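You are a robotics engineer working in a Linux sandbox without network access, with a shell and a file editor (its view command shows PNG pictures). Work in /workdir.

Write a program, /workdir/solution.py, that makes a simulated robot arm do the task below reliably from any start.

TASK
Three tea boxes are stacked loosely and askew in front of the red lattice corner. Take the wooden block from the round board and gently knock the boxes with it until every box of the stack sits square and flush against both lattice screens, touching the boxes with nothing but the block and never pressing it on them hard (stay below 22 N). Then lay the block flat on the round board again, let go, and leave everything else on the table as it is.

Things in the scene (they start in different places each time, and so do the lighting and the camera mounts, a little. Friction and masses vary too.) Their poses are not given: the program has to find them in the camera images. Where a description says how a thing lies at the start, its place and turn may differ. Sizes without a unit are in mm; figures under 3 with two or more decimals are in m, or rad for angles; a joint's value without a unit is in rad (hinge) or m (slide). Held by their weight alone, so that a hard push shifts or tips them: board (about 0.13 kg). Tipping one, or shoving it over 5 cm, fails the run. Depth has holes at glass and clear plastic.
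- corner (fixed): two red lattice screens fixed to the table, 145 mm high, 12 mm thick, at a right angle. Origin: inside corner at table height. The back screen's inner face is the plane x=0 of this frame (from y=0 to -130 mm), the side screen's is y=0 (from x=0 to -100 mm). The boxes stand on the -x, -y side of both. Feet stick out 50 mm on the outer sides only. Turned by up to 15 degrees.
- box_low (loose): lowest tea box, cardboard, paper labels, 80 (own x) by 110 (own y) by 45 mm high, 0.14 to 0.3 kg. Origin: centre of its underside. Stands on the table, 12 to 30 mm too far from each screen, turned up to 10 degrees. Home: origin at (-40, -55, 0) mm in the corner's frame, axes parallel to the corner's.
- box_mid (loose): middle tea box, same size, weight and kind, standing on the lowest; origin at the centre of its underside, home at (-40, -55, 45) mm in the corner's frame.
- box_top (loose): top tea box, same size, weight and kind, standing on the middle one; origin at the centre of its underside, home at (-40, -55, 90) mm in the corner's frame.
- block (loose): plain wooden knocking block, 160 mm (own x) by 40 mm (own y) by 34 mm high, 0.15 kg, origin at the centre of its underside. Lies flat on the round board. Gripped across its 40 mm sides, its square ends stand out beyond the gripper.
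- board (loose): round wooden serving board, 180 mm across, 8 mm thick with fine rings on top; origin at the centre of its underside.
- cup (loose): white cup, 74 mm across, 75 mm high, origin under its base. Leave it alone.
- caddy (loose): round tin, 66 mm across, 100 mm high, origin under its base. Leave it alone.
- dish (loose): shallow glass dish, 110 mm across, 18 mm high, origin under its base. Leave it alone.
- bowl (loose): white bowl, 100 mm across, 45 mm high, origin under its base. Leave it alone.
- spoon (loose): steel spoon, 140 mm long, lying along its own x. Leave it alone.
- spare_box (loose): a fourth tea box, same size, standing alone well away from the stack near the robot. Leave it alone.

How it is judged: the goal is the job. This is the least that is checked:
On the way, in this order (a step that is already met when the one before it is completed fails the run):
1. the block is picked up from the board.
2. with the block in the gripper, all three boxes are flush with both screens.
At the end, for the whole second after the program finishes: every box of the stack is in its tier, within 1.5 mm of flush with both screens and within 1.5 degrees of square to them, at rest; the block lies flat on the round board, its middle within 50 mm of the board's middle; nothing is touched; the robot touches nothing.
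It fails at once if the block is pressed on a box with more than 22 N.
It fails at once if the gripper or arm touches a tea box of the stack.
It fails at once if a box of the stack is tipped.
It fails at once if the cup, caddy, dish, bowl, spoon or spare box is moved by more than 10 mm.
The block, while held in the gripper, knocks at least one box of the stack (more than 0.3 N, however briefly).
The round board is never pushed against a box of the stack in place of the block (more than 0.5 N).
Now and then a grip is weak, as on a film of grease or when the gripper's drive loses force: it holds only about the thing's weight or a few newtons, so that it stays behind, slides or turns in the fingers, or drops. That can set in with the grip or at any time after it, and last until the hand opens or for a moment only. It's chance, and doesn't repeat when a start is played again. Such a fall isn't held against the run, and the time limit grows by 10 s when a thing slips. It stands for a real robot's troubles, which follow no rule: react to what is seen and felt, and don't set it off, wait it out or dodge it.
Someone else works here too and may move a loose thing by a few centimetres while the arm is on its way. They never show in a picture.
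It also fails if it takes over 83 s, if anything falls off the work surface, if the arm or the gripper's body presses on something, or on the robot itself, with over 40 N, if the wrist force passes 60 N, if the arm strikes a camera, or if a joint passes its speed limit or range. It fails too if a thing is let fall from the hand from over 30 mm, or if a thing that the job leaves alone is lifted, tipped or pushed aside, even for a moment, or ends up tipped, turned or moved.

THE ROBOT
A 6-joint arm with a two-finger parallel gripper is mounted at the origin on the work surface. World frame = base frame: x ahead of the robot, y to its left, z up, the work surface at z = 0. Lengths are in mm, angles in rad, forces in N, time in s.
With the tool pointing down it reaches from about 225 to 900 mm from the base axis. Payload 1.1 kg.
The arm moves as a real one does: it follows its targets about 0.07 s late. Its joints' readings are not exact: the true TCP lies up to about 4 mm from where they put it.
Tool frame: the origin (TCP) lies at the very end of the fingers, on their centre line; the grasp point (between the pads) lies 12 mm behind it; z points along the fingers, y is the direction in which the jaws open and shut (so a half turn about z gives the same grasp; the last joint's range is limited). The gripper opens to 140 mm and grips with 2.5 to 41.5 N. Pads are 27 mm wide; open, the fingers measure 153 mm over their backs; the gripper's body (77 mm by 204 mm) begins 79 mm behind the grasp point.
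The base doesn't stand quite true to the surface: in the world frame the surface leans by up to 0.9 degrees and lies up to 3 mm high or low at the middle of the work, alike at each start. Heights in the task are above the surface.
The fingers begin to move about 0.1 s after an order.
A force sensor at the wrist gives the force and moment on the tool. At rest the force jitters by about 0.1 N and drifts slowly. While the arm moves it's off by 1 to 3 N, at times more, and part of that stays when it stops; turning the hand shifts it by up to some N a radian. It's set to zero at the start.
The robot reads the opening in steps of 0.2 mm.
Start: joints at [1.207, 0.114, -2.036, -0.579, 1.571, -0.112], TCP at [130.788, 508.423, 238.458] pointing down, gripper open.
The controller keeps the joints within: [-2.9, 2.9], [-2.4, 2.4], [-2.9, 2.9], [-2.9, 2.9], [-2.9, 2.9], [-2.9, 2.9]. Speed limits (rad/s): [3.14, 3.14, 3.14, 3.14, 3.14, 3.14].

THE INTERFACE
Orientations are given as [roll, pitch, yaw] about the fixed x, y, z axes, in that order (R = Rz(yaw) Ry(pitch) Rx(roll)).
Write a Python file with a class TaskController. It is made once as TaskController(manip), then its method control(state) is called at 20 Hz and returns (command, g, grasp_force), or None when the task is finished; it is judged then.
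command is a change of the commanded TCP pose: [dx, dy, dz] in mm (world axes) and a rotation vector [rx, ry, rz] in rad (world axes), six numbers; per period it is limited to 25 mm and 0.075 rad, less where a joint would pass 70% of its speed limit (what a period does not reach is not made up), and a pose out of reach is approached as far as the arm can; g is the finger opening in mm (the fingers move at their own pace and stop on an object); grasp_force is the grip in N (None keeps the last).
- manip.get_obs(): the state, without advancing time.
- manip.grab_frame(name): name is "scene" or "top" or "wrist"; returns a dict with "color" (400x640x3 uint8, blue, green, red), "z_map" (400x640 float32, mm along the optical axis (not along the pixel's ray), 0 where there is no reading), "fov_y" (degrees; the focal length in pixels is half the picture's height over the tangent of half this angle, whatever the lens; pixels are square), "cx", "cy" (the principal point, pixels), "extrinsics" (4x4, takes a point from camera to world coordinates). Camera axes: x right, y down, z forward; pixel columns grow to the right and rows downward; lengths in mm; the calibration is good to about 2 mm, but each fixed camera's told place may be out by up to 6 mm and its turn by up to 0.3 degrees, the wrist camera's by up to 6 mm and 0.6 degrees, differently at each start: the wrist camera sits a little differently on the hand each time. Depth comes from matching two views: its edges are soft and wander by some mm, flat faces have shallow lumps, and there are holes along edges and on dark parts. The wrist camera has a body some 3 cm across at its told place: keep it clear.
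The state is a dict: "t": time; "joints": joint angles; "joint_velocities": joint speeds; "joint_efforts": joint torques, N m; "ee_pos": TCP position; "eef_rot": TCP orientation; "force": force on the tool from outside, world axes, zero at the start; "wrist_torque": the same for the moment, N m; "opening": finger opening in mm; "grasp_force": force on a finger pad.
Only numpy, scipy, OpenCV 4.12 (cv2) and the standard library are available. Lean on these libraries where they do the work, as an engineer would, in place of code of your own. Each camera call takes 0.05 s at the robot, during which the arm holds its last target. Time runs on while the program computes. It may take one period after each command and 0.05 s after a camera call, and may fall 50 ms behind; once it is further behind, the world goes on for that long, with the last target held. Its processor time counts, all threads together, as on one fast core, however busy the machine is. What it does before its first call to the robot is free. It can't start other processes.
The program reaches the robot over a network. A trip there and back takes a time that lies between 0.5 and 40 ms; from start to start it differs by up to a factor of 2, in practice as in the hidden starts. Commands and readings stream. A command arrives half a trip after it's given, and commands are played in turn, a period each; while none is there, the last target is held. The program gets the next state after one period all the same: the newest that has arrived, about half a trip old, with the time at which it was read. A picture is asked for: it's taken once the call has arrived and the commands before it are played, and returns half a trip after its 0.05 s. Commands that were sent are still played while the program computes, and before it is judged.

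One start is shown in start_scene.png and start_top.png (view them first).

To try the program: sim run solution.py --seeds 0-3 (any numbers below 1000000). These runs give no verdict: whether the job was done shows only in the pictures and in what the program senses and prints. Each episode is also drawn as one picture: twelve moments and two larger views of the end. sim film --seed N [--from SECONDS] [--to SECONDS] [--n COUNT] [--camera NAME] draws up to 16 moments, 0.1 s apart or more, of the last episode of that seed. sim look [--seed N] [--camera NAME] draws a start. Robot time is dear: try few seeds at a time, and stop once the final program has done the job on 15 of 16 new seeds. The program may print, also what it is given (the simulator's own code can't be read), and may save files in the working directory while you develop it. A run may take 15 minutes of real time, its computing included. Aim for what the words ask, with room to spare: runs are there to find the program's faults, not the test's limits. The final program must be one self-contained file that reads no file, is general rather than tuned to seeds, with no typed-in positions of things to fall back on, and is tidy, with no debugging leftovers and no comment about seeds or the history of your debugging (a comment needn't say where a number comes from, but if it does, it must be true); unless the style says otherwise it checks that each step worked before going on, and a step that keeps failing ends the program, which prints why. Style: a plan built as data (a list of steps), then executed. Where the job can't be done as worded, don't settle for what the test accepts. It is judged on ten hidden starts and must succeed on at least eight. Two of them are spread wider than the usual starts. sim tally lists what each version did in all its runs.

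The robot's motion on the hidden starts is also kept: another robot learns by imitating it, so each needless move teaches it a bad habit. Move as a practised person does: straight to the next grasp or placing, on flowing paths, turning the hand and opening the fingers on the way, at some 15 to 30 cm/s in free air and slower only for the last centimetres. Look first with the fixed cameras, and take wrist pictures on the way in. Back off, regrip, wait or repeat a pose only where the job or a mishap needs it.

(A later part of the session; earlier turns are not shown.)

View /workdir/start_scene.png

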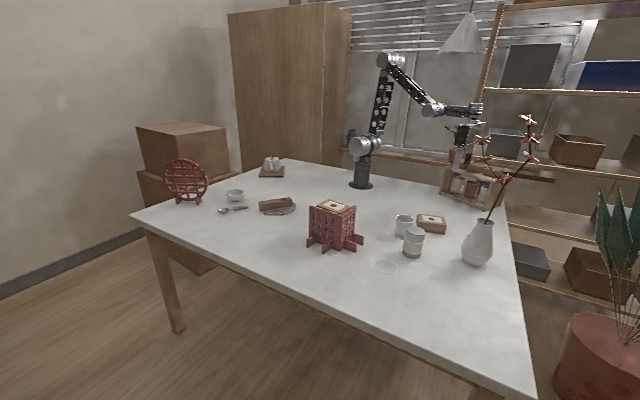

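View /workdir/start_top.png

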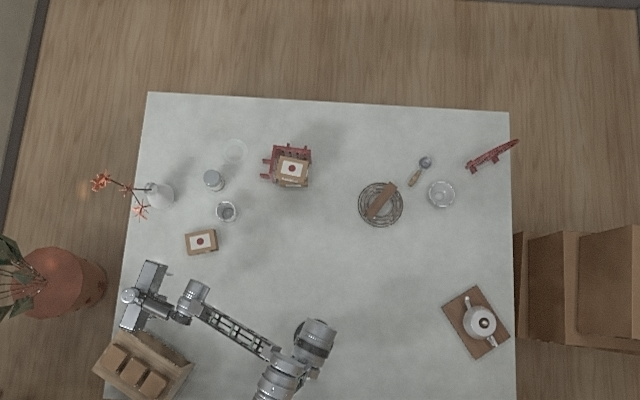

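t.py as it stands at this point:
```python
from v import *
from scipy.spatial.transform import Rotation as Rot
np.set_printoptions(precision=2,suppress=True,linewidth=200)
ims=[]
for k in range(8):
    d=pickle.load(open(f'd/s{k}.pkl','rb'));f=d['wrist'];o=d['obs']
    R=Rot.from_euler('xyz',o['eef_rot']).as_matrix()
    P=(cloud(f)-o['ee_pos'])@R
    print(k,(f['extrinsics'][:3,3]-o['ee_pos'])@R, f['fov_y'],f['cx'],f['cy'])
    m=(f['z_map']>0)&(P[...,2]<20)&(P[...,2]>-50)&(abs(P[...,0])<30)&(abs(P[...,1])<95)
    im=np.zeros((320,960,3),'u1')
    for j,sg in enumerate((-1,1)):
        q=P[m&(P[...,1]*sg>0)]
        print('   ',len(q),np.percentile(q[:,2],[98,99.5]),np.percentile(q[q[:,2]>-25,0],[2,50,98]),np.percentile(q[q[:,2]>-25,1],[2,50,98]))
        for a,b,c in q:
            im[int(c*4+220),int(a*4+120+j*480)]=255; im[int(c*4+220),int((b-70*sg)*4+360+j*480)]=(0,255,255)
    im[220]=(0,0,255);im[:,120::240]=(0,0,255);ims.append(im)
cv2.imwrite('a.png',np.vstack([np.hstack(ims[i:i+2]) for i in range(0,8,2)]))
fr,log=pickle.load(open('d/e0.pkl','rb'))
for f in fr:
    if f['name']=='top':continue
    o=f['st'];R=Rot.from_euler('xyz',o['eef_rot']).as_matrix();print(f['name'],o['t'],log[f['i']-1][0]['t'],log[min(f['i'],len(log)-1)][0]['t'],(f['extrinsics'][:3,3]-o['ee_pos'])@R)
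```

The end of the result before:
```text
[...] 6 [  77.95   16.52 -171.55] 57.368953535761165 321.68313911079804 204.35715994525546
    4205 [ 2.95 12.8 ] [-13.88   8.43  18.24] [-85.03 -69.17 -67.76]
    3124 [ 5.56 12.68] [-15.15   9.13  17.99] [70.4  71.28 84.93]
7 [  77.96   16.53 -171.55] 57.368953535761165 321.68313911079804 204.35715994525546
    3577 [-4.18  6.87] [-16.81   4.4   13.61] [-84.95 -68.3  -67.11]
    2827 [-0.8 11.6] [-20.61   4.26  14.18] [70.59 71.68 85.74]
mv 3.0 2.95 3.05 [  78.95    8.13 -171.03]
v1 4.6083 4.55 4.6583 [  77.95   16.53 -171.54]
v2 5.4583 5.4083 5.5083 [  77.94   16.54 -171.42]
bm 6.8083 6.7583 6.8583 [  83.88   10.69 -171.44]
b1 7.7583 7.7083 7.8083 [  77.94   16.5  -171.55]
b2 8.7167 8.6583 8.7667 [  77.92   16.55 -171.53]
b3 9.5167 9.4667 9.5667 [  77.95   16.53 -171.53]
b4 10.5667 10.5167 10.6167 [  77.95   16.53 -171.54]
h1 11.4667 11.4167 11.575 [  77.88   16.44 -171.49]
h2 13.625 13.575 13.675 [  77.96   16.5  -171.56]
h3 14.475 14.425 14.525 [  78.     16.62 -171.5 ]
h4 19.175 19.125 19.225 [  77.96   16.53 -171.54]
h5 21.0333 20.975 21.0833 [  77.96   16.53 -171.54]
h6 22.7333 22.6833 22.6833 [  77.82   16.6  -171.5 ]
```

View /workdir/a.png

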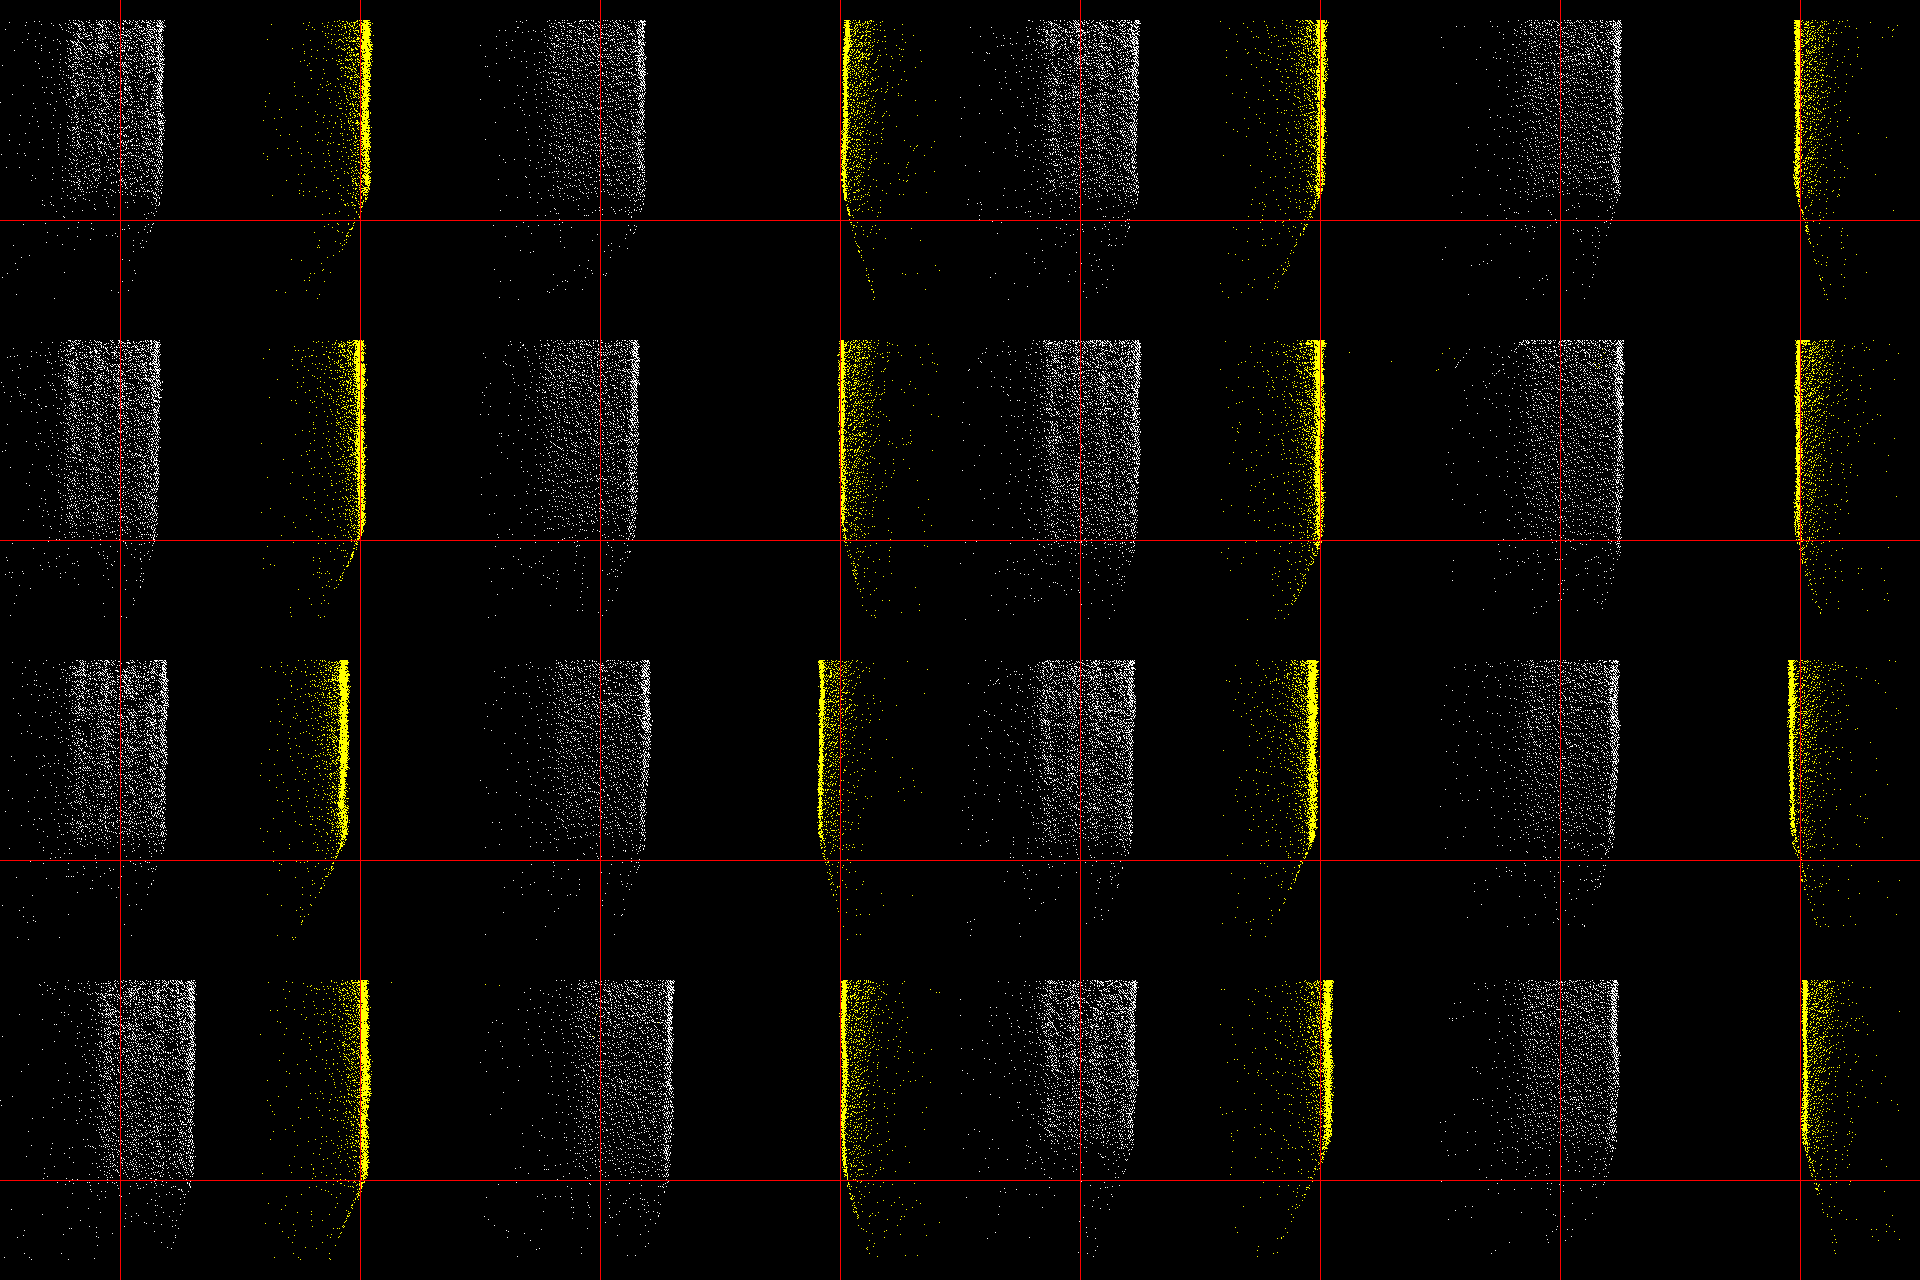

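```bash
cd /workdir; cat > solution.py <<'E'
"""Knock a stack of tea boxes square into a lattice corner with a wooden block.

The block is gripped across its middle with the hand leaning back, which keeps the gripper
away from the boxes. Its square end is set across the seam between two tiers, so that two
gentle, force-limited knocks towards each screen bring all three boxes home.

The job is the list PLAN at the end of the file. A step that finds that it has not worked
raises a Mishap, and RECOVERY lists the steps to take before it is tried again.

Units are mm, rad, N and s. All poses are in the level frame: the world frame turned so that
the table is horizontal. A hand pose is [x, y, z, heading, lean].
"""
from collections import Counter, deque, namedtuple

import cv2
import numpy as np
from scipy.spatial.transform import Rotation

# Sizes of things.
BOX = np.array([80.0, 110.0])
TIER = 45.0
SCREEN_HEIGHT, SCREEN_THICKNESS = 145.0, 12.0
SCREEN_LENGTHS = np.array([100.0, 130.0])       # along the corner's -x and -y
BLOCK_LENGTH, BLOCK_WIDTH, BLOCK_HEIGHT = 160.0, 40.0, 34.0
BOARD_RADIUS, BOARD_HEIGHT = 90.0, 8.0
PAD_WIDTH = 27.0

# Grip.
LEAN = np.radians(25)
GRIP_DEPTH = 20.0           # TCP below the block's top face
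GRIP_REACH = 77.0           # TCP behind the block's front end
GRIP_FORCE = 41.0
OPEN = 90.0
EMPTY = 28.0                # below this opening the fingers hold no block

# Motion.
DT = 0.05
FAST, MEDIUM, LOOKING, NEAR, SLIDE, CREEP = 260.0, 160.0, 110.0, 55.0, 36.0, 11.0
ACCELERATION = 600.0
POSE_SCALE = np.array([1.0, 1.0, 1.0, 210.0, 210.0])    # mm of path that a radian counts for
CARRY_HEIGHT = 65.0         # of the block's middle
CLEARANCE = 14.0            # between the travelling block and the boxes

# Forces and checks.
KNOCK_FORCE = 11.5
BUMP_FORCE = 18.0
STOP_TOLERANCE = 7.0        # between the seen and the felt place of flush boxes
FLUSH_TOLERANCE = 1.5
MAX_FAILURES = 3            # of one step
LAST_KNOCK_TIME = 72.0      # later than this only the block is put back

BACK, SIDE = 0, 1           # the screens, numbered by the corner's axis that points at them

Block = namedtuple("Block", "middle heading top width")
Hold = namedtuple("Hold", "reach depth lean")   # lean: that of the hand which levels the block
Step = namedtuple("Step", "action args", defaults=[()])
NOMINAL_HOLD = Hold(GRIP_REACH, GRIP_DEPTH, LEAN)


class Mishap(Exception):
    """A step has not worked."""


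class Unseen(Mishap):
    """Something was not found in the pictures."""


class Lost(Mishap):
    """The block is not in the hand, or not where the hand went for it."""


class Slipped(Mishap):
    """The block is in the hand, but not firmly or not squarely."""


class Blocked(Mishap):
    """The hand or the block met something unexpected."""


class Askew(Mishap):
    """A box is not flush after the knocks."""


class Misplaced(Mishap):
    """The block does not lie flat in the middle of the board."""


# --------------------------------------------------------------------------- geometry

def unit(angle):
    return np.array([np.cos(angle), np.sin(angle)])


def axes(angle):
    """Columns: the x and y axes of a plane frame turned by angle."""
    return np.column_stack([unit(angle), unit(angle + np.pi / 2)])


def nearest_heading(heading, wanted):
    """The direction of the line at heading that is nearest to wanted."""
    return wanted + (heading - wanted + np.pi / 2) % np.pi - np.pi / 2


def rigid(rotation, position):
    matrix = np.eye(4)
    matrix[:3, :3], matrix[:3, 3] = rotation.as_matrix(), position
    return matrix


def hand_rotation(pose):
    return Rotation.from_euler("xyz", [np.pi, -pose[4], pose[3]])


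def robust_fit(inputs, values, floor):
    """Linear fit with a constant term that drops outliers; residuals under floor are kept."""
    design = np.column_stack([inputs, np.ones(len(values))])
    keep = np.ones(len(values), bool)
    for _ in range(5):
        coefficients = np.linalg.lstsq(design[keep], values[keep], rcond=None)[0]
        error = np.abs(design @ coefficients - values)
        keep = error <= max(floor, 2.5 * np.median(error[keep]))
    return coefficients


class Corner(namedtuple("Corner", "origin heading floor")):
    def local(self, xy):
        return (xy - self.origin) @ axes(self.heading)

    def place(self, xy):
        return self.origin + axes(self.heading) @ xy


def timed_path(pose, velocity, route, end_speed, look_at):
    """Poses, one a period, along route = [(pose, speed of the leg to it)] with rounded corners.

    With look_at, the path ends on passing that waypoint, at a speed fit for a picture."""
    points, speeds = [pose * POSE_SCALE], []
    speed = np.linalg.norm(velocity * POSE_SCALE)
    if speed > 2 * SLIDE:
        points.append((pose + velocity * speed / ACCELERATION / 2) * POSE_SCALE)
        speeds.append(speed)
    for target, leg_speed in route:
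        if np.linalg.norm(target * POSE_SCALE - points[-1]) > 0.2:
            points.append(target * POSE_SCALE)
            speeds.append(leg_speed)
    if not speeds:
        return []
    points = np.array(points)
    legs = np.diff(points, axis=0)
    lengths = np.linalg.norm(legs, axis=1)
    legs /= lengths[:, None]
    radii = np.r_[0, np.minimum(np.minimum(lengths[:-1], lengths[1:]) / 2, 110), 0]
    curve, limits = [], []
    u = np.linspace(0, 1, 24, endpoint=False)[:, None]
    for i, leg in enumerate(legs):
        start, end = points[i] + leg * radii[i], points[i + 1] - leg * radii[i + 1]
        if lengths[i] - radii[i] - radii[i + 1] > 1e-3:
            curve.append(start + u * (end - start))
            limits += [speeds[i]] * len(u)
        if i + 1 < len(legs):
            after = points[i + 1] + legs[i + 1] * radii[i + 1]
            curve.append((1 - u) ** 2 * end + 2 * u * (1 - u) * points[i + 1] + u ** 2 * after)
            limits += list(np.linspace(speeds[i], speeds[i + 1], len(u)))
    curve = np.vstack(curve + [points[-1]])
    limits = np.array(limits + [end_speed])
    steps = np.maximum(np.linalg.norm(np.diff(curve, axis=0), axis=1), 1e-6)
    bend = np.linalg.norm(np.diff(np.diff(curve, axis=0) / steps[:, None], axis=0), axis=1)
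    limits[1:-1] = np.minimum(limits[1:-1], np.sqrt(ACCELERATION * steps[1:] / (bend + 1e-9)))
    last = len(curve) - 1
    if look_at is not None:
        last = np.argmin(np.linalg.norm(curve - route[look_at][0] * POSE_SCALE, axis=1))
        limits[last] = min(limits[last], LOOKING)
    limits[0] = speed if speed > 2 * SLIDE else 0.0
    for i, step in enumerate(steps):
        limits[i + 1] = min(limits[i + 1], np.sqrt(limits[i] ** 2 + 2 * ACCELERATION * step))
    for i in reversed(range(len(steps))):
        limits[i] = min(limits[i], np.sqrt(limits[i + 1] ** 2 + 2 * ACCELERATION * steps[i]))
    times = np.r_[0, np.cumsum(2 * steps / (limits[:-1] + limits[1:]))]
    ticks = np.linspace(0, times[last], max(1, round(times[last] / DT)) + 1)[1:]
    return np.column_stack([np.interp(ticks, times, column) for column in curve.T]) / POSE_SCALE


# --------------------------------------------------------------------------- seeing

class View:
    """A picture as points in the frame in which the camera has the given pose."""

    def __init__(self, frame, pose):
        self.color, depth = frame["color"], frame["z_map"]
        rows, columns = depth.shape
        focal = rows / 2 / np.tan(np.radians(frame["fov_y"]) / 2)
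        lens = np.array([[focal, 0, frame["cx"]], [0, focal, frame["cy"]], [0, 0, 1]])
        self.eye = pose[:3, 3]
        self.ray_of_pixel = pose[:3, :3] @ np.linalg.inv(lens)
        u, v = np.meshgrid(np.arange(columns, dtype="f4"), np.arange(rows, dtype="f4"))
        scaled = cv2.merge([u * depth, v * depth, depth])
        self.points = cv2.transform(scaled, np.column_stack([self.ray_of_pixel, self.eye]))
        self.valid = depth > 0
        self.depth = depth

    def find_table(self):
        """Fit the table's plane, and get heights above it and colours relative to it."""
        points, color = self.points[::6, ::6], self.color[::6, ::6]
        near = self.valid[::6, ::6] & (np.abs(points[..., 2]) < 25)
        if near.sum() < 200:
            raise Unseen("the table is not in view")
        self.table = robust_fit(points[near][:, :2], points[near][:, 2], 1.0)
        self.height = cv2.transform(
            self.points, np.array([[-self.table[0], -self.table[1], 1, -self.table[2]]]))
        white = np.median(color[near], axis=0)
        blue, green, red = (channel * np.float32(1 / level) for channel, level in
                            zip(cv2.split(cv2.blur(self.color.astype("f4"), (3, 3))), white))
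        warm = red - blue > 0.17 * red + 0.015
        self.red = warm & (green - blue < 0.2 * (red - blue))
        self.wood = warm & ~self.red
        self.blue = blue
        return self

    def floor_at(self, xy):
        return float(self.table @ [xy[0], xy[1], 1])

    def on_plane(self, pixels, normal, offset):
        """Where the rays of pixels (u, v) meet the plane normal . p = offset."""
        rays = np.column_stack([pixels, np.ones(len(pixels))]) @ self.ray_of_pixel.T
        return self.eye + rays * ((offset - self.eye @ normal) / (rays @ normal))[:, None]

    def level_faces(self):
        """Pixels around which the surface is roughly horizontal."""
        height = np.where(self.valid, self.height, cv2.medianBlur(self.height, 5))
        kernel = np.ones((5, 5), "u1")
        return cv2.morphologyEx(height, cv2.MORPH_GRADIENT, kernel) < 4.0


def blobs(mask, least):
    """Masks of the connected parts of mask that have at least so many pixels."""
    closed = cv2.morphologyEx(mask.astype("u1"), cv2.MORPH_CLOSE, np.ones((3, 3), "u1"))
    count, labels, stats, _ = cv2.connectedComponentsWithStats(closed)
    for label in range(1, count):
        if stats[label, cv2.CC_STAT_AREA] >= least:
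            yield mask & (labels == label)


def camera_error(view, opening):
    """How far off the wrist camera puts the open fingers; view is in the tool frame."""
    smooth = cv2.morphologyEx(view.depth, cv2.MORPH_GRADIENT, np.ones((3, 3), "u1")) < 6
    points = view.points[view.valid & smooth]
    points = points[(np.abs(points[:, 0]) < 30) & (np.abs(points[:, 2] + 10) < 25)]
    errors = []
    for sign in (-1, 1):
        finger = points[np.abs(sign * points[:, 1] - opening / 2) < 15]
        if len(finger) < 200:
            raise Unseen("the fingers are not in the wrist camera's picture")
        errors.append([np.percentile(finger[:, 0], 98) - PAD_WIDTH / 2,
                       sign * np.percentile(sign * finger[:, 1], 20),
                       np.percentile(finger[:, 2], 99.5) + 3.0])   # the very tip is blurred away
    return np.mean(errors, axis=0)


def find_stack(view):
    """Rough middle of the stack in its corner: a square patch, red and brown, of their height."""
    tall = view.valid & (np.abs(view.height - 3 * TIER) < 30)
    tall = cv2.morphologyEx(tall.astype("u1"), cv2.MORPH_CLOSE, np.ones((7, 7), "u1")) > 0
    best, most = None, 20
    for blob in blobs(tall, 400):
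        inside = blob & view.valid & (np.abs(view.height - 3 * TIER) < 30)
        middle, size, _ = cv2.minAreaRect(view.points[inside][:, :2])
        score = min((blob & view.red).sum(), (blob & view.wood).sum())
        if 90 < min(size) and max(size) < 240 and score > most:
            best, most = np.array(middle), score
    if best is None:
        raise Unseen("no stack in a red corner")
    return best


def find_corner(view, near):
    """The corner's pose from the outer top edges of its screens, seen from above its inside."""
    close = view.valid & (np.abs(view.points[..., 0] - near[0]) < 130) \
        & (np.abs(view.points[..., 1] - near[1]) < 130)
    rim = close & view.red & (np.abs(view.height - SCREEN_HEIGHT) < 6)
    points = view.points[rim][::3, :2]
    if len(points) < 150:
        raise Unseen("the screens are not in view")

    def outer_faces(heading):
        local = points @ axes(heading)
        outer = np.percentile(local, 98, axis=0)
        return np.abs(outer - local).min(axis=1).mean(), outer

    heading = min(np.radians(np.arange(-36, 37, 3)), key=lambda angle: outer_faces(angle)[0])
    origin = axes(heading) @ (outer_faces(heading)[1] - SCREEN_THICKNESS)
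    floor = view.floor_at(origin)
    screens = view.red & (cv2.dilate(rim.astype("u1"), np.ones((13, 13), "u1")) > 0)
    contours = cv2.findContours(screens.astype("u1"), cv2.RETR_LIST, cv2.CHAIN_APPROX_NONE)[0]
    outline = view.on_plane(np.vstack(contours)[:, 0], [0, 0, 1], floor + SCREEN_HEIGHT)[:, :2]
    for band in (8.0, 3.0):
        local = Corner(origin, heading, floor).local(outline)
        design, errors = [], []
        for axis, sign in ((BACK, -1), (SIDE, 1)):
            across, along = local[:, axis] - SCREEN_THICKNESS, local[:, 1 - axis]
            edge = (np.abs(across) < band) & (along < 5) & (along > 8 - SCREEN_LENGTHS[1 - axis])
            if edge.sum() < 40:
                raise Unseen("a screen's top edge is not in view")
            design.append(np.column_stack([np.tile(np.eye(2)[axis], (edge.sum(), 1)),
                                           sign * along[edge]]))
            errors.append(across[edge])
        change = np.linalg.lstsq(np.vstack(design), np.concatenate(errors), rcond=None)[0]
        origin, heading = origin + axes(heading) @ change[:2], heading + change[2]
    return Corner(origin, heading, floor)


def stack_extent(view, corner):
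    """How far the boxes reach out from the back and the side screen."""
    boxes = view.valid & view.wood & (view.height > 20) & (view.height < SCREEN_HEIGHT)
    local = -corner.local(view.points[boxes][:, :2])
    local = local[np.all((local > 0) & (local < BOX + 70), axis=1)]
    if len(local) < 500:
        raise Unseen("the boxes are not in the corner")
    return np.maximum(np.percentile(local, 99.7, axis=0), BOX)


def find_block(view, close_up, front=None):
    """The lying block. Given the heading of its front end, its rear end may be out of sight."""
    mask = view.valid & (view.wood | view.red) & (view.height > 22) & (view.height < 60)
    found = []
    for blob in blobs(mask & view.level_faces() if close_up else mask, 900 if close_up else 200):
        points = view.points[blob]
        top = np.median(points[:, 2])
        middle, size, angle = cv2.minAreaRect(points[:, :2])
        heading = np.radians(angle) + (np.pi / 2 if size[1] > size[0] else 0)
        heading = nearest_heading(heading, front or 0.0)
        if close_up:
            points = view.points[mask & (np.abs(view.points[..., 2] - top) < 6)]
        local = (points[:, :2] - middle) @ axes(heading)
        local = local[np.all(np.abs(local) < np.sort(size)[::-1] / 2 + 7, axis=1)]
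        low, high = np.percentile(local, [0.5, 99.5], axis=0)
        length, width = high - low
        offset = (low + high) / 2
        if front is not None and 60 < length < BLOCK_LENGTH - 8:
            offset[0] = high[0] - BLOCK_LENGTH / 2
        elif abs(length - BLOCK_LENGTH) > (12 if close_up else 25):
            continue
        if abs(width - BLOCK_WIDTH) < (10 if close_up else 18):
            found.append((abs(length - BLOCK_LENGTH) + abs(width - BLOCK_WIDTH),
                          Block(middle + axes(heading) @ offset, heading, top, width)))
    return min(found, key=lambda entry: entry[0])[1] if found else None


def find_board(view, near, span):
    """The board's middle within span of near: a dark rim with bare table around it."""
    pitch = 2.0
    half = int((span + BOARD_RADIUS + 14) / pitch)
    first = np.r_[near - half * pitch, view.floor_at(near) + BOARD_HEIGHT / 2]
    grid = np.column_stack([[pitch, 0, 0], [0, pitch, 0], first - view.eye])
    warp = np.linalg.inv(view.ray_of_pixel) @ grid
    low = (view.valid & (view.height < 22)).astype("f4")
    known, light = (cv2.warpPerspective(image, warp, (2 * half + 1,) * 2,
                                        flags=cv2.INTER_LINEAR | cv2.WARP_INVERSE_MAP)
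                    for image in (low, low * view.blue))
    reach = int((BOARD_RADIUS + 14) / pitch)
    radius = np.hypot(*np.mgrid[-reach:reach + 1, -reach:reach + 1]) * pitch
    means = []
    for ring_radius in (BOARD_RADIUS - 3, BOARD_RADIUS + 7):
        ring = (np.abs(radius - ring_radius) < 3.5).astype("f4")
        seen = cv2.matchTemplate(known, ring, cv2.TM_CCORR)
        mean = cv2.matchTemplate(light, ring, cv2.TM_CCORR) / np.maximum(seen, 1)
        means.append(np.where(seen > 0.4 * ring.sum(), mean, np.nan))
    contrast = np.nan_to_num(1 - means[0] / np.maximum(means[1], 0.05))
    _, best, _, cell = cv2.minMaxLoc(contrast)
    return first[:2] + (np.array(cell) + reach) * pitch if best > 0.17 else None


def find_hold(view):
    """How the block sits between the fingers, from its top face; view is in the tool frame."""
    points = view.points[view.valid & (np.abs(view.points[..., 1]) < 11)]
    points = points[np.hypot(points[:, 0], points[:, 2]) < 140]
    inner = points[np.hypot(points[:, 0] - 12, points[:, 2] + 15) < 30]
    if len(inner) < 300:
        return None
    slope, offset = robust_fit(inner[:, 0], inner[:, 2], 1.0)
    for _ in range(2):
        lean = np.arctan(slope)
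        face = points[np.abs(points[:, 2] - slope * points[:, 0] - offset) * np.cos(lean) < 2.5]
        along = face[:, [0, 2]] @ unit(lean)
        counts = np.histogram(along, np.arange(0, 152, 2))[0]
        end = 2.0 * np.argmax(counts < 0.15 * counts[:10].mean()) + 2
        face, along = face[along < end], along[along < end]
        if end < 20:
            return None
        slope, offset = robust_fit(face[::4, 0], face[::4, 2], 1.0)
    lean = np.arctan(slope)
    return Hold(np.percentile(along, 99.7), -offset * np.cos(lean), lean)


def tier_gaps(view, corner):
    return np.zeros(3)


# --------------------------------------------------------------------------- the robot

class Robot:
    """The arm and its cameras in the level frame. Motions are generators of commands."""

    def __init__(self, manip):
        self.manip = manip
        self.forces = deque(maxlen=4)
        self.force_zero = np.zeros(3)
        self.opening = None
        self.holding = False
        state = manip.get_obs()

        frame = manip.grab_frame("wrist")
        tool = rigid(Rotation.from_euler("xyz", state["eef_rot"]), state["ee_pos"])
        self.mount = np.linalg.inv(tool) @ frame["extrinsics"]
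        told = self.mount.copy()
        self.mount[:3, 3] -= camera_error(View(frame, told), state["opening"])
        self.correction = np.linalg.inv(told) @ self.mount

        frame = manip.grab_frame("top")
        table = View(frame, frame["extrinsics"]).find_table().table
        self.level = Rotation.align_vectors([[0, 0, 1]], [[-table[0], -table[1], 1]])[0]
        self.first_view = View(frame, rigid(self.level, 0) @ frame["extrinsics"]).find_table()
        self.feel(state)
        self.start_from_here()
        self.opening = state["opening"]

    def feel(self, state):
        self.state = state
        self.position = self.level.apply(state["ee_pos"])
        self.forces.append(self.level.apply(state["force"]))

    def start_from_here(self):
        """Take the arm's own reading, at rest, as its commanded pose."""
        self.rotation = self.level * Rotation.from_euler("xyz", self.state["eef_rot"])
        _, pitch, heading = self.rotation.as_euler("xyz")
        self.pose = np.r_[self.position, heading, -pitch]
        self.velocity = np.zeros(5)

    @property
    def force(self):
        return self.forces[-1] - self.force_zero

    def tare(self):
        self.force_zero = np.mean(self.forces, axis=0)

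    def look(self, camera="wrist"):
        frame = self.manip.grab_frame(camera)
        pose = rigid(self.level, 0) @ frame["extrinsics"]
        return View(frame, pose @ self.correction if camera == "wrist" else pose).find_table()

    def look_at_hand(self):
        return View(self.manip.grab_frame("wrist"), self.mount)

    def tick(self, pose):
        """One period's move to pose."""
        rotation = hand_rotation(pose)
        turn = (rotation * self.rotation.inv()).as_rotvec()
        command = self.level.inv().apply([pose[:3] - self.pose[:3], turn]).ravel()
        self.velocity = (pose - self.pose) / DT
        self.pose, self.rotation = pose, rotation
        yield command, self.opening, GRIP_FORCE
        if self.holding and self.state["opening"] < EMPTY:
            self.holding = False
            raise Lost("the block fell out of the fingers")

    def shift(self, velocity):
        yield from self.tick(self.pose + np.r_[velocity, 0, 0] * DT)

    def glide(self, route, end_speed=0.0, look_at=None, guard=BUMP_FORCE):
        """Follow route without stopping on the way, unless the hand bumps into something."""
        for pose in timed_path(self.pose, self.velocity, route, end_speed, look_at):
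            yield from self.tick(pose)
            force = self.force
            if np.linalg.norm(force) > guard and force @ self.velocity[:3] < 0:
                away = force / np.linalg.norm(force)
                for speed in (80, 80, 50, 20):
                    yield from self.shift(away * speed)
                raise Blocked(f"bumped into something with {np.linalg.norm(force):.0f} N")

    def work_fingers(self, opening, done):
        """Hold still for at most two seconds, until done(opening, grasp force)."""
        self.opening = opening
        for _ in range(40):
            yield from self.tick(self.pose)
            if done(self.state["opening"], self.state["grasp_force"]):
                return


# --------------------------------------------------------------------------- the job

class Job:
    """What is known of the scene, and the steps that a plan is made of."""

    def __init__(self, robot):
        self.robot = robot
        self.corner = self.block = self.board = self.hold = None
        self.extent = None          # of the stack, from the corner
        self.felt = {}              # screen: felt minus seen place of the flush boxes' faces

    # Poses and routes.

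    def grasp_pose(self, above):
        """The hand's pose over the block, leaning away from the stack if that is close."""
        to_stack = self.stack - self.block.middle
        wanted = np.arctan2(*to_stack[::-1]) if np.linalg.norm(to_stack) < 230 else 0.1
        heading = nearest_heading(self.block.heading, np.clip(wanted, 0.1, 0.8))
        xy = self.block.middle + unit(heading) * (BLOCK_LENGTH / 2 - GRIP_REACH)
        return np.r_[xy, self.block.top - GRIP_DEPTH + above, heading, LEAN]

    def carry_pose(self, middle, height, heading):
        """The hand's pose that holds the block level, its middle at height above the table."""
        xy = middle + unit(heading) * (BLOCK_LENGTH / 2 - self.hold.reach)
        z = self.corner.floor + height + BLOCK_HEIGHT / 2 - self.hold.depth
        return np.r_[xy, z, heading, np.clip(self.hold.lean, 0, 2 * LEAN)]

    def carried(self):
        """The middle, its height and the heading of the block in the hand."""
        pose = self.robot.pose
        middle = pose[:2] - unit(pose[3]) * (BLOCK_LENGTH / 2 - self.hold.reach)
        return middle, pose[2] - self.corner.floor - BLOCK_HEIGHT / 2 + self.hold.depth, pose[3]

    def clear_of_stack(self, middle, heading):
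        """middle, moved outwards as far as the block needs to pass the stack."""
        centre = self.corner.place(-self.extent / 2)
        distance = np.linalg.norm(middle - centre)
        outward = (middle - centre) / distance
        stack, block = axes(self.corner.heading), axes(heading)
        normals = np.hstack([stack, block]).T
        apart = np.abs(normals @ stack) @ self.extent / 2 + CLEARANCE \
            + np.abs(normals @ block) @ [BLOCK_LENGTH / 2, BLOCK_WIDTH / 2]
        needed = np.min(apart / np.maximum(np.abs(normals @ outward), 1e-6))
        return centre + outward * max(distance, needed)

    def carry_route(self, middle, height, heading):
        """A route for the held block: off the boxes or the board, round the stack, to the goal."""
        start, start_height, start_heading = self.carried()
        start = self.clear_of_stack(start, start_heading)
        far = np.linalg.norm(middle - start) > 60
        route = [(self.carry_pose(start, start_height, start_heading), MEDIUM)]
        for share in (0.2, 0.4, 0.6, 0.8) if far else ():
            turned = start_heading + share * (heading - start_heading)
            via = self.clear_of_stack(start + share * (middle - start), turned)
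            up = max(start_height + share * (height - start_height), CARRY_HEIGHT - 10)
            route.append((self.carry_pose(via, up, turned), FAST))
        return route + [(self.carry_pose(middle, height, heading), FAST if far else MEDIUM)]

    def rise(self, height):
        """A route that draws the open hand back and up off the block."""
        pose = self.robot.pose
        back = np.r_[-unit(pose[3]), 0, 0, 0]
        top = pose + 25 * back
        top[2], top[4] = max(self.corner.floor + height, pose[2] + 10), LEAN
        return [(pose + 12 * back + [0, 0, min(35, top[2] - pose[2]), 0, 0], MEDIUM), (top, FAST)]

    def check_hold(self):
        """Measure how the block sits in the hand, and object if it is unfit for knocking."""
        hold = find_hold(self.robot.look_at_hand())
        self.hold = hold
        if hold is None:
            self.hold = NOMINAL_HOLD._replace(depth=-30.0)      # it may be hanging low
            raise Slipped("the block has swung out of sight in the fingers")
        if abs(hold.reach - GRIP_REACH) > 14 or not 11 < hold.depth < 30 \
                or abs(hold.lean - LEAN) > np.radians(8):
            raise Slipped("the block sits badly in the fingers")

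    # Steps.

    def survey(self):
        """Find everything from above, then measure the corner on the way to the block."""
        robot = self.robot
        view, robot.first_view = robot.first_view or robot.look("top"), None
        self.stack = find_stack(view)
        self.block = find_block(view, close_up=False)
        self.board = find_board(view, self.block.middle, 90) if self.block else None
        if self.board is None:
            raise Unseen("no block on a round board")
        hover = self.grasp_pose(130)
        heading = np.clip(0.35 * robot.pose[3] + 0.65 * hover[3], -0.3, 0.7)
        viewpoint = np.r_[self.stack - [120, 0], 250, heading, LEAN]
        yield from robot.glide([(viewpoint, FAST), (hover, FAST)], look_at=0)
        view = robot.look()
        self.corner = find_corner(view, self.stack)
        self.extent = stack_extent(view, self.corner)

    def pick(self):
        """Go down on the block, looking at it twice on the way, grip it and lift it."""
        robot = self.robot
        robot.opening = OPEN
        for above in (130, 50):
            if robot.pose[2] > self.grasp_pose(above)[2] + 30:
                yield from robot.glide([(self.grasp_pose(above), FAST), (self.grasp_pose(0), FAST)],
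                                       look_at=0)
            view = robot.look()
            block = find_block(view, close_up=True, front=robot.pose[3] if above < 100 else None)
            if block is None and above < 100:
                raise Lost("the block is not under the hand")
            self.block = block or self.block
        robot.tare()
        try:
            yield from robot.glide([(self.grasp_pose(28), LOOKING), (self.grasp_pose(0), NEAR)],
                                   guard=8.0)
        except Blocked as mishap:
            raise Lost(f"reaching for the block, {mishap}") from None
        yield from robot.work_fingers(0.0, lambda opening, force: opening < EMPTY
                                      or force > 0.7 * GRIP_FORCE and opening < BLOCK_WIDTH + 2)
        if not EMPTY < robot.state["opening"] < BLOCK_WIDTH + 4:
            raise Lost("the fingers did not close on the block's sides")
        robot.holding, self.hold = True, NOMINAL_HOLD
        yield from robot.glide([(robot.pose + [0, 0, 22, 0, 0], MEDIUM)], end_speed=2 * SLIDE)
        self.check_hold()

    def knock(self, screen, height):
        """Push the two boxes that meet at height with the block's end until the screen stops them."""
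        robot, corner = self.robot, self.corner
        heading = corner.heading + screen * np.pi / 2
        ahead, across = axes(corner.heading).T[[screen, 1 - screen]]
        # Pushing a little outside the middle, and drifting towards the other screen, makes the
        # boxes hug that screen instead of wandering off it.
        drift = 0.12
        line = BOX[1 - screen] / 2 + 6 + 0.3 * (self.extent - BOX)[1 - screen]
        home = corner.origin - ahead * (BOX[screen] + BLOCK_LENGTH / 2) - across * line
        run_up = self.extent[screen] - BOX[screen] + CLEARANCE
        direction = ahead + drift * across
        route = self.carry_route(home - run_up * direction, height, heading)
        route.append((self.carry_pose(home - (run_up - 8) * direction, height, heading), NEAR))
        yield from robot.glide(route, look_at=len(route) - 2)
        self.check_hold()
        yield from robot.glide([(self.carry_pose(home - (run_up - 8) * direction, height, heading),
                                 NEAR)], end_speed=SLIDE)

        stop = self.carry_pose(home, height, heading)[:2]
        expected = self.felt.get(screen, 0.0)
        robot.tare()
        while (push := -robot.force[:2] @ ahead) < KNOCK_FORCE:
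            beyond = (robot.pose[:2] - stop) @ ahead - expected
            if beyond > STOP_TOLERANCE + 4:
                raise Slipped("the block gave way instead of pressing the boxes home")
            speed = np.interp(beyond, [-11, -3], [SLIDE, CREEP])
            speed *= np.interp(push, [4, KNOCK_FORCE], [1, 0.35])
            yield from robot.shift(np.r_[direction * speed, 0])
        felt = (robot.position[:2] - stop) @ ahead
        if felt < -STOP_TOLERANCE:
            raise Blocked(f"the boxes stopped {-felt:.0f} mm short of the screen")
        self.felt[screen] = felt
        if height > TIER:
            self.extent[screen] = BOX[screen] + 2

    def inspect(self):
        """Drawing back from the last knock, see that each box is still flush with the side screen."""
        robot = self.robot
        back = np.r_[-unit(robot.pose[3]), 0, 0, 0]
        yield from robot.glide([(robot.pose + 16 * back, MEDIUM)], end_speed=NEAR)
        gaps = tier_gaps(robot.look(), self.corner)
        if gaps.max() > FLUSH_TOLERANCE:
            self.extent = BOX + gaps.max() + 4
            raise Askew(f"gaps at the side screen, from the bottom up: {gaps.round(1)} mm")
        self.check_hold()

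    def lay_down(self):
        """Carry the block to the board, lower it until it is felt to rest, and let go."""
        robot = self.robot
        try:
            yield from self.lower_onto_board()
        except Lost as mishap:
            print(f"lay_down: {mishap}")
            yield from self.search()
            return
        robot.holding = False
        yield from robot.work_fingers(OPEN, lambda opening, _: opening > BLOCK_WIDTH + 12)
        yield from robot.glide(self.rise(150))

    def lower_onto_board(self):
        robot = self.robot
        heading = np.clip(robot.pose[3], -0.9, 0.9)
        resting = BOARD_HEIGHT + BLOCK_HEIGHT / 2
        hover = self.carry_route(self.board, CARRY_HEIGHT, heading)
        yield from robot.glide(hover + [(self.carry_pose(self.board, resting, heading), NEAR)],
                               look_at=len(hover) - 1)
        view = robot.look()
        board = find_board(view, self.board, 70)
        if board is None:
            board = find_board(robot.look("top"), self.board, 200)
        if board is None:
            raise Unseen("the board is not where it was")
        self.board = board
        self.hold = find_hold(robot.look_at_hand()) or self.hold
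        resting += view.floor_at(board) - self.corner.floor
        yield from robot.glide([(self.carry_pose(board, resting + 18, heading), MEDIUM),
                                (self.carry_pose(board, resting + 4, heading), NEAR)],
                               end_speed=2 * CREEP)
        # A block that cannot be held level is pressed until it has swung flat in the fingers.
        level = self.hold.depth > 0 and 0 < self.hold.lean < 2 * LEAN
        lowest = max(self.carry_pose(board, resting - 6, heading)[2] if level else -np.inf,
                     view.floor_at(board) + BOARD_HEIGHT + 6)
        robot.tare()
        while robot.force[2] < (3.0 if level else 12.0) and robot.pose[2] > lowest:
            yield from robot.shift([0, 0, -2 * CREEP])

    def search(self):
        """Open the hand, lift it clear and find the block again."""
        robot = self.robot
        robot.holding = False
        yield from robot.work_fingers(OPEN, lambda opening, _: opening > BLOCK_WIDTH + 12)
        yield from robot.glide(self.rise(210))
        block = find_block(robot.look(), close_up=True) \
            or find_block(robot.look("top"), close_up=False)
        if block is None:
            aside = robot.pose + np.r_[-60 * unit(robot.pose[3]), 120, 0, 0]
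            yield from robot.glide([(aside, FAST)])
            block = find_block(robot.look(), close_up=True) \
                or find_block(robot.look("top"), close_up=False)
        if block is None:
            raise Unseen("the block is nowhere to be seen")
        self.block = block

    def confirm(self):
        """See that the block lies flat in the middle of the board."""
        view = self.robot.look()
        block = find_block(view, close_up=True)
        if block is None:
            yield from self.search()
            view, block = self.robot.look(), self.block
        self.block = block
        board = find_board(view, self.board, 70)
        self.board = self.board if board is None else board
        off_middle = np.linalg.norm(block.middle - self.board)
        too_high = block.top - view.floor_at(block.middle) - BOARD_HEIGHT - BLOCK_HEIGHT
        if off_middle > 35 or abs(too_high) > 4:
            raise Misplaced(f"the block lies {off_middle:.0f} mm from the board's middle "
                            f"and {too_high:.0f} mm too high")


KNOCKS = [
    Step(Job.knock, (SIDE, TIER)),
    Step(Job.knock, (SIDE, 2 * TIER)),
    Step(Job.knock, (BACK, TIER)),
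    Step(Job.knock, (BACK, 2 * TIER)),
]
PLAN = [
    Step(Job.survey),
    Step(Job.pick),
    *KNOCKS,
    Step(Job.inspect),
    Step(Job.lay_down),
    Step(Job.confirm),
]
RECOVERY = {
    Unseen: [],
    Blocked: [],
    Lost: [Step(Job.search), Step(Job.pick)],
    Slipped: [Step(Job.lay_down), Step(Job.pick)],
    Askew: KNOCKS,
    Misplaced: [Step(Job.pick), Step(Job.lay_down)],
}


class TaskController:
    def __init__(self, manip):
        self.robot = Robot(manip)
        self.job = Job(self.robot)
        self.commands = self.execute(PLAN)

    def control(self, state):
        self.robot.feel(state)
        return next(self.commands, None)

    def execute(self, plan):
        """Run the plan's steps, with recovery steps put in after each mishap."""
        queue, failures = deque(plan), Counter()
        while queue:
            step = queue.popleft()
            name = step.action.__name__
            if step in KNOCKS and self.robot.state["t"] > LAST_KNOCK_TIME:
                yield from self.give_up("no time is left for another knock")
                return
            try:
                yield from step.action(self.job, *step.args) or ()
            except Mishap as mishap:
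                print(f"{name} at {self.robot.state['t']:.1f} s: {mishap}")
                failures[step] += 1
                if failures[step] > MAX_FAILURES:
                    yield from self.give_up(f"{name} keeps failing: {mishap}")
                    return
                recovery = RECOVERY[type(mishap)]
                queue.extendleft(reversed(recovery if step in recovery else recovery + [step]))
        print("Done: the stack is flush and the block is back on the board.")

    def give_up(self, reason):
        print(f"Stopping, because {reason}.")
        if self.robot.holding:
            try:
                yield from self.job.lay_down()
            except Mishap as mishap:
                print(f"The block could not be put back: {mishap}")
E
cat > t.py <<'E'
import pickle,time
from solution import *
np.set_printoptions(precision=2,suppress=True,linewidth=200)
for k in range(8):
    d=pickle.load(open(f'd/s{k}.pkl','rb'));f=d['wrist'];o=d['obs']
    tool = rigid(Rotation.from_euler("xyz", o["eef_rot"]), o["ee_pos"]);M=np.linalg.inv(tool)@f['extrinsics']
    t=time.time();v=View(d['top'],d['top']['extrinsics']).find_table();b=find_block(v,False)
    print(k,camera_error(View(f,M),o['opening']),v.table*[100,100,1],find_stack(v),b,find_board(v,b.middle,90),time.time()-t)
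fr,log=pickle.load(open('d/e0.pkl','rb'))
ims=[]
for f in fr:
    t=time.time();v=View(f,f['extrinsics']).find_table();n=f['name']
    im=f['color'].copy();im[v.red]=(0,0,255);im[v.wood]=(0,255,255);ims.append(im)
    if n in('mv','v1','v2'): c=find_corner(v,np.array([570,30]));print(n,c,stack_extent(v,c),v.table)
    if n[0]=='b': print(n,find_block(v,True,0.3),find_board(v,np.array([370,-200.]),70))
    if n[0]=='h': print(n,find_hold(View(f,M)),find_board(v,np.array([370,-200.]),70))
    print(round(time.time()-t,3))
cv2.imwrite('a.png',np.vstack([np.hstack(ims[i:i+3]) for i in range(0,15,3)]))
E
OMP_NUM_THREADS=1 python3 t.py
```

View /workdir/a.png

```text
Traceback (most recent call last):
  File "/workdir/t.py", line 7, in <module>
    t=time.time();v=View(d['top'],d['top']['extrinsics']).find_table();b=find_block(v,False)
                                                                         ~~~~~~~~~~^^^^^^^^^
  File "/workdir/solution.py", line 328, in find_block
    middle, size, angle = cv2.minAreaRect(points[:, :2])
                          ~~~~~~~~~~~~~~~^^^^^^^^^^^^^^^
cv2.error: OpenCV(4.12.0) /io/opencv/modules/imgproc/src/convhull.cpp:143: error: (-215:Assertion failed) total >= 0 && (depth == CV_32F || depth == CV_32S) in function 'convexHull'
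```

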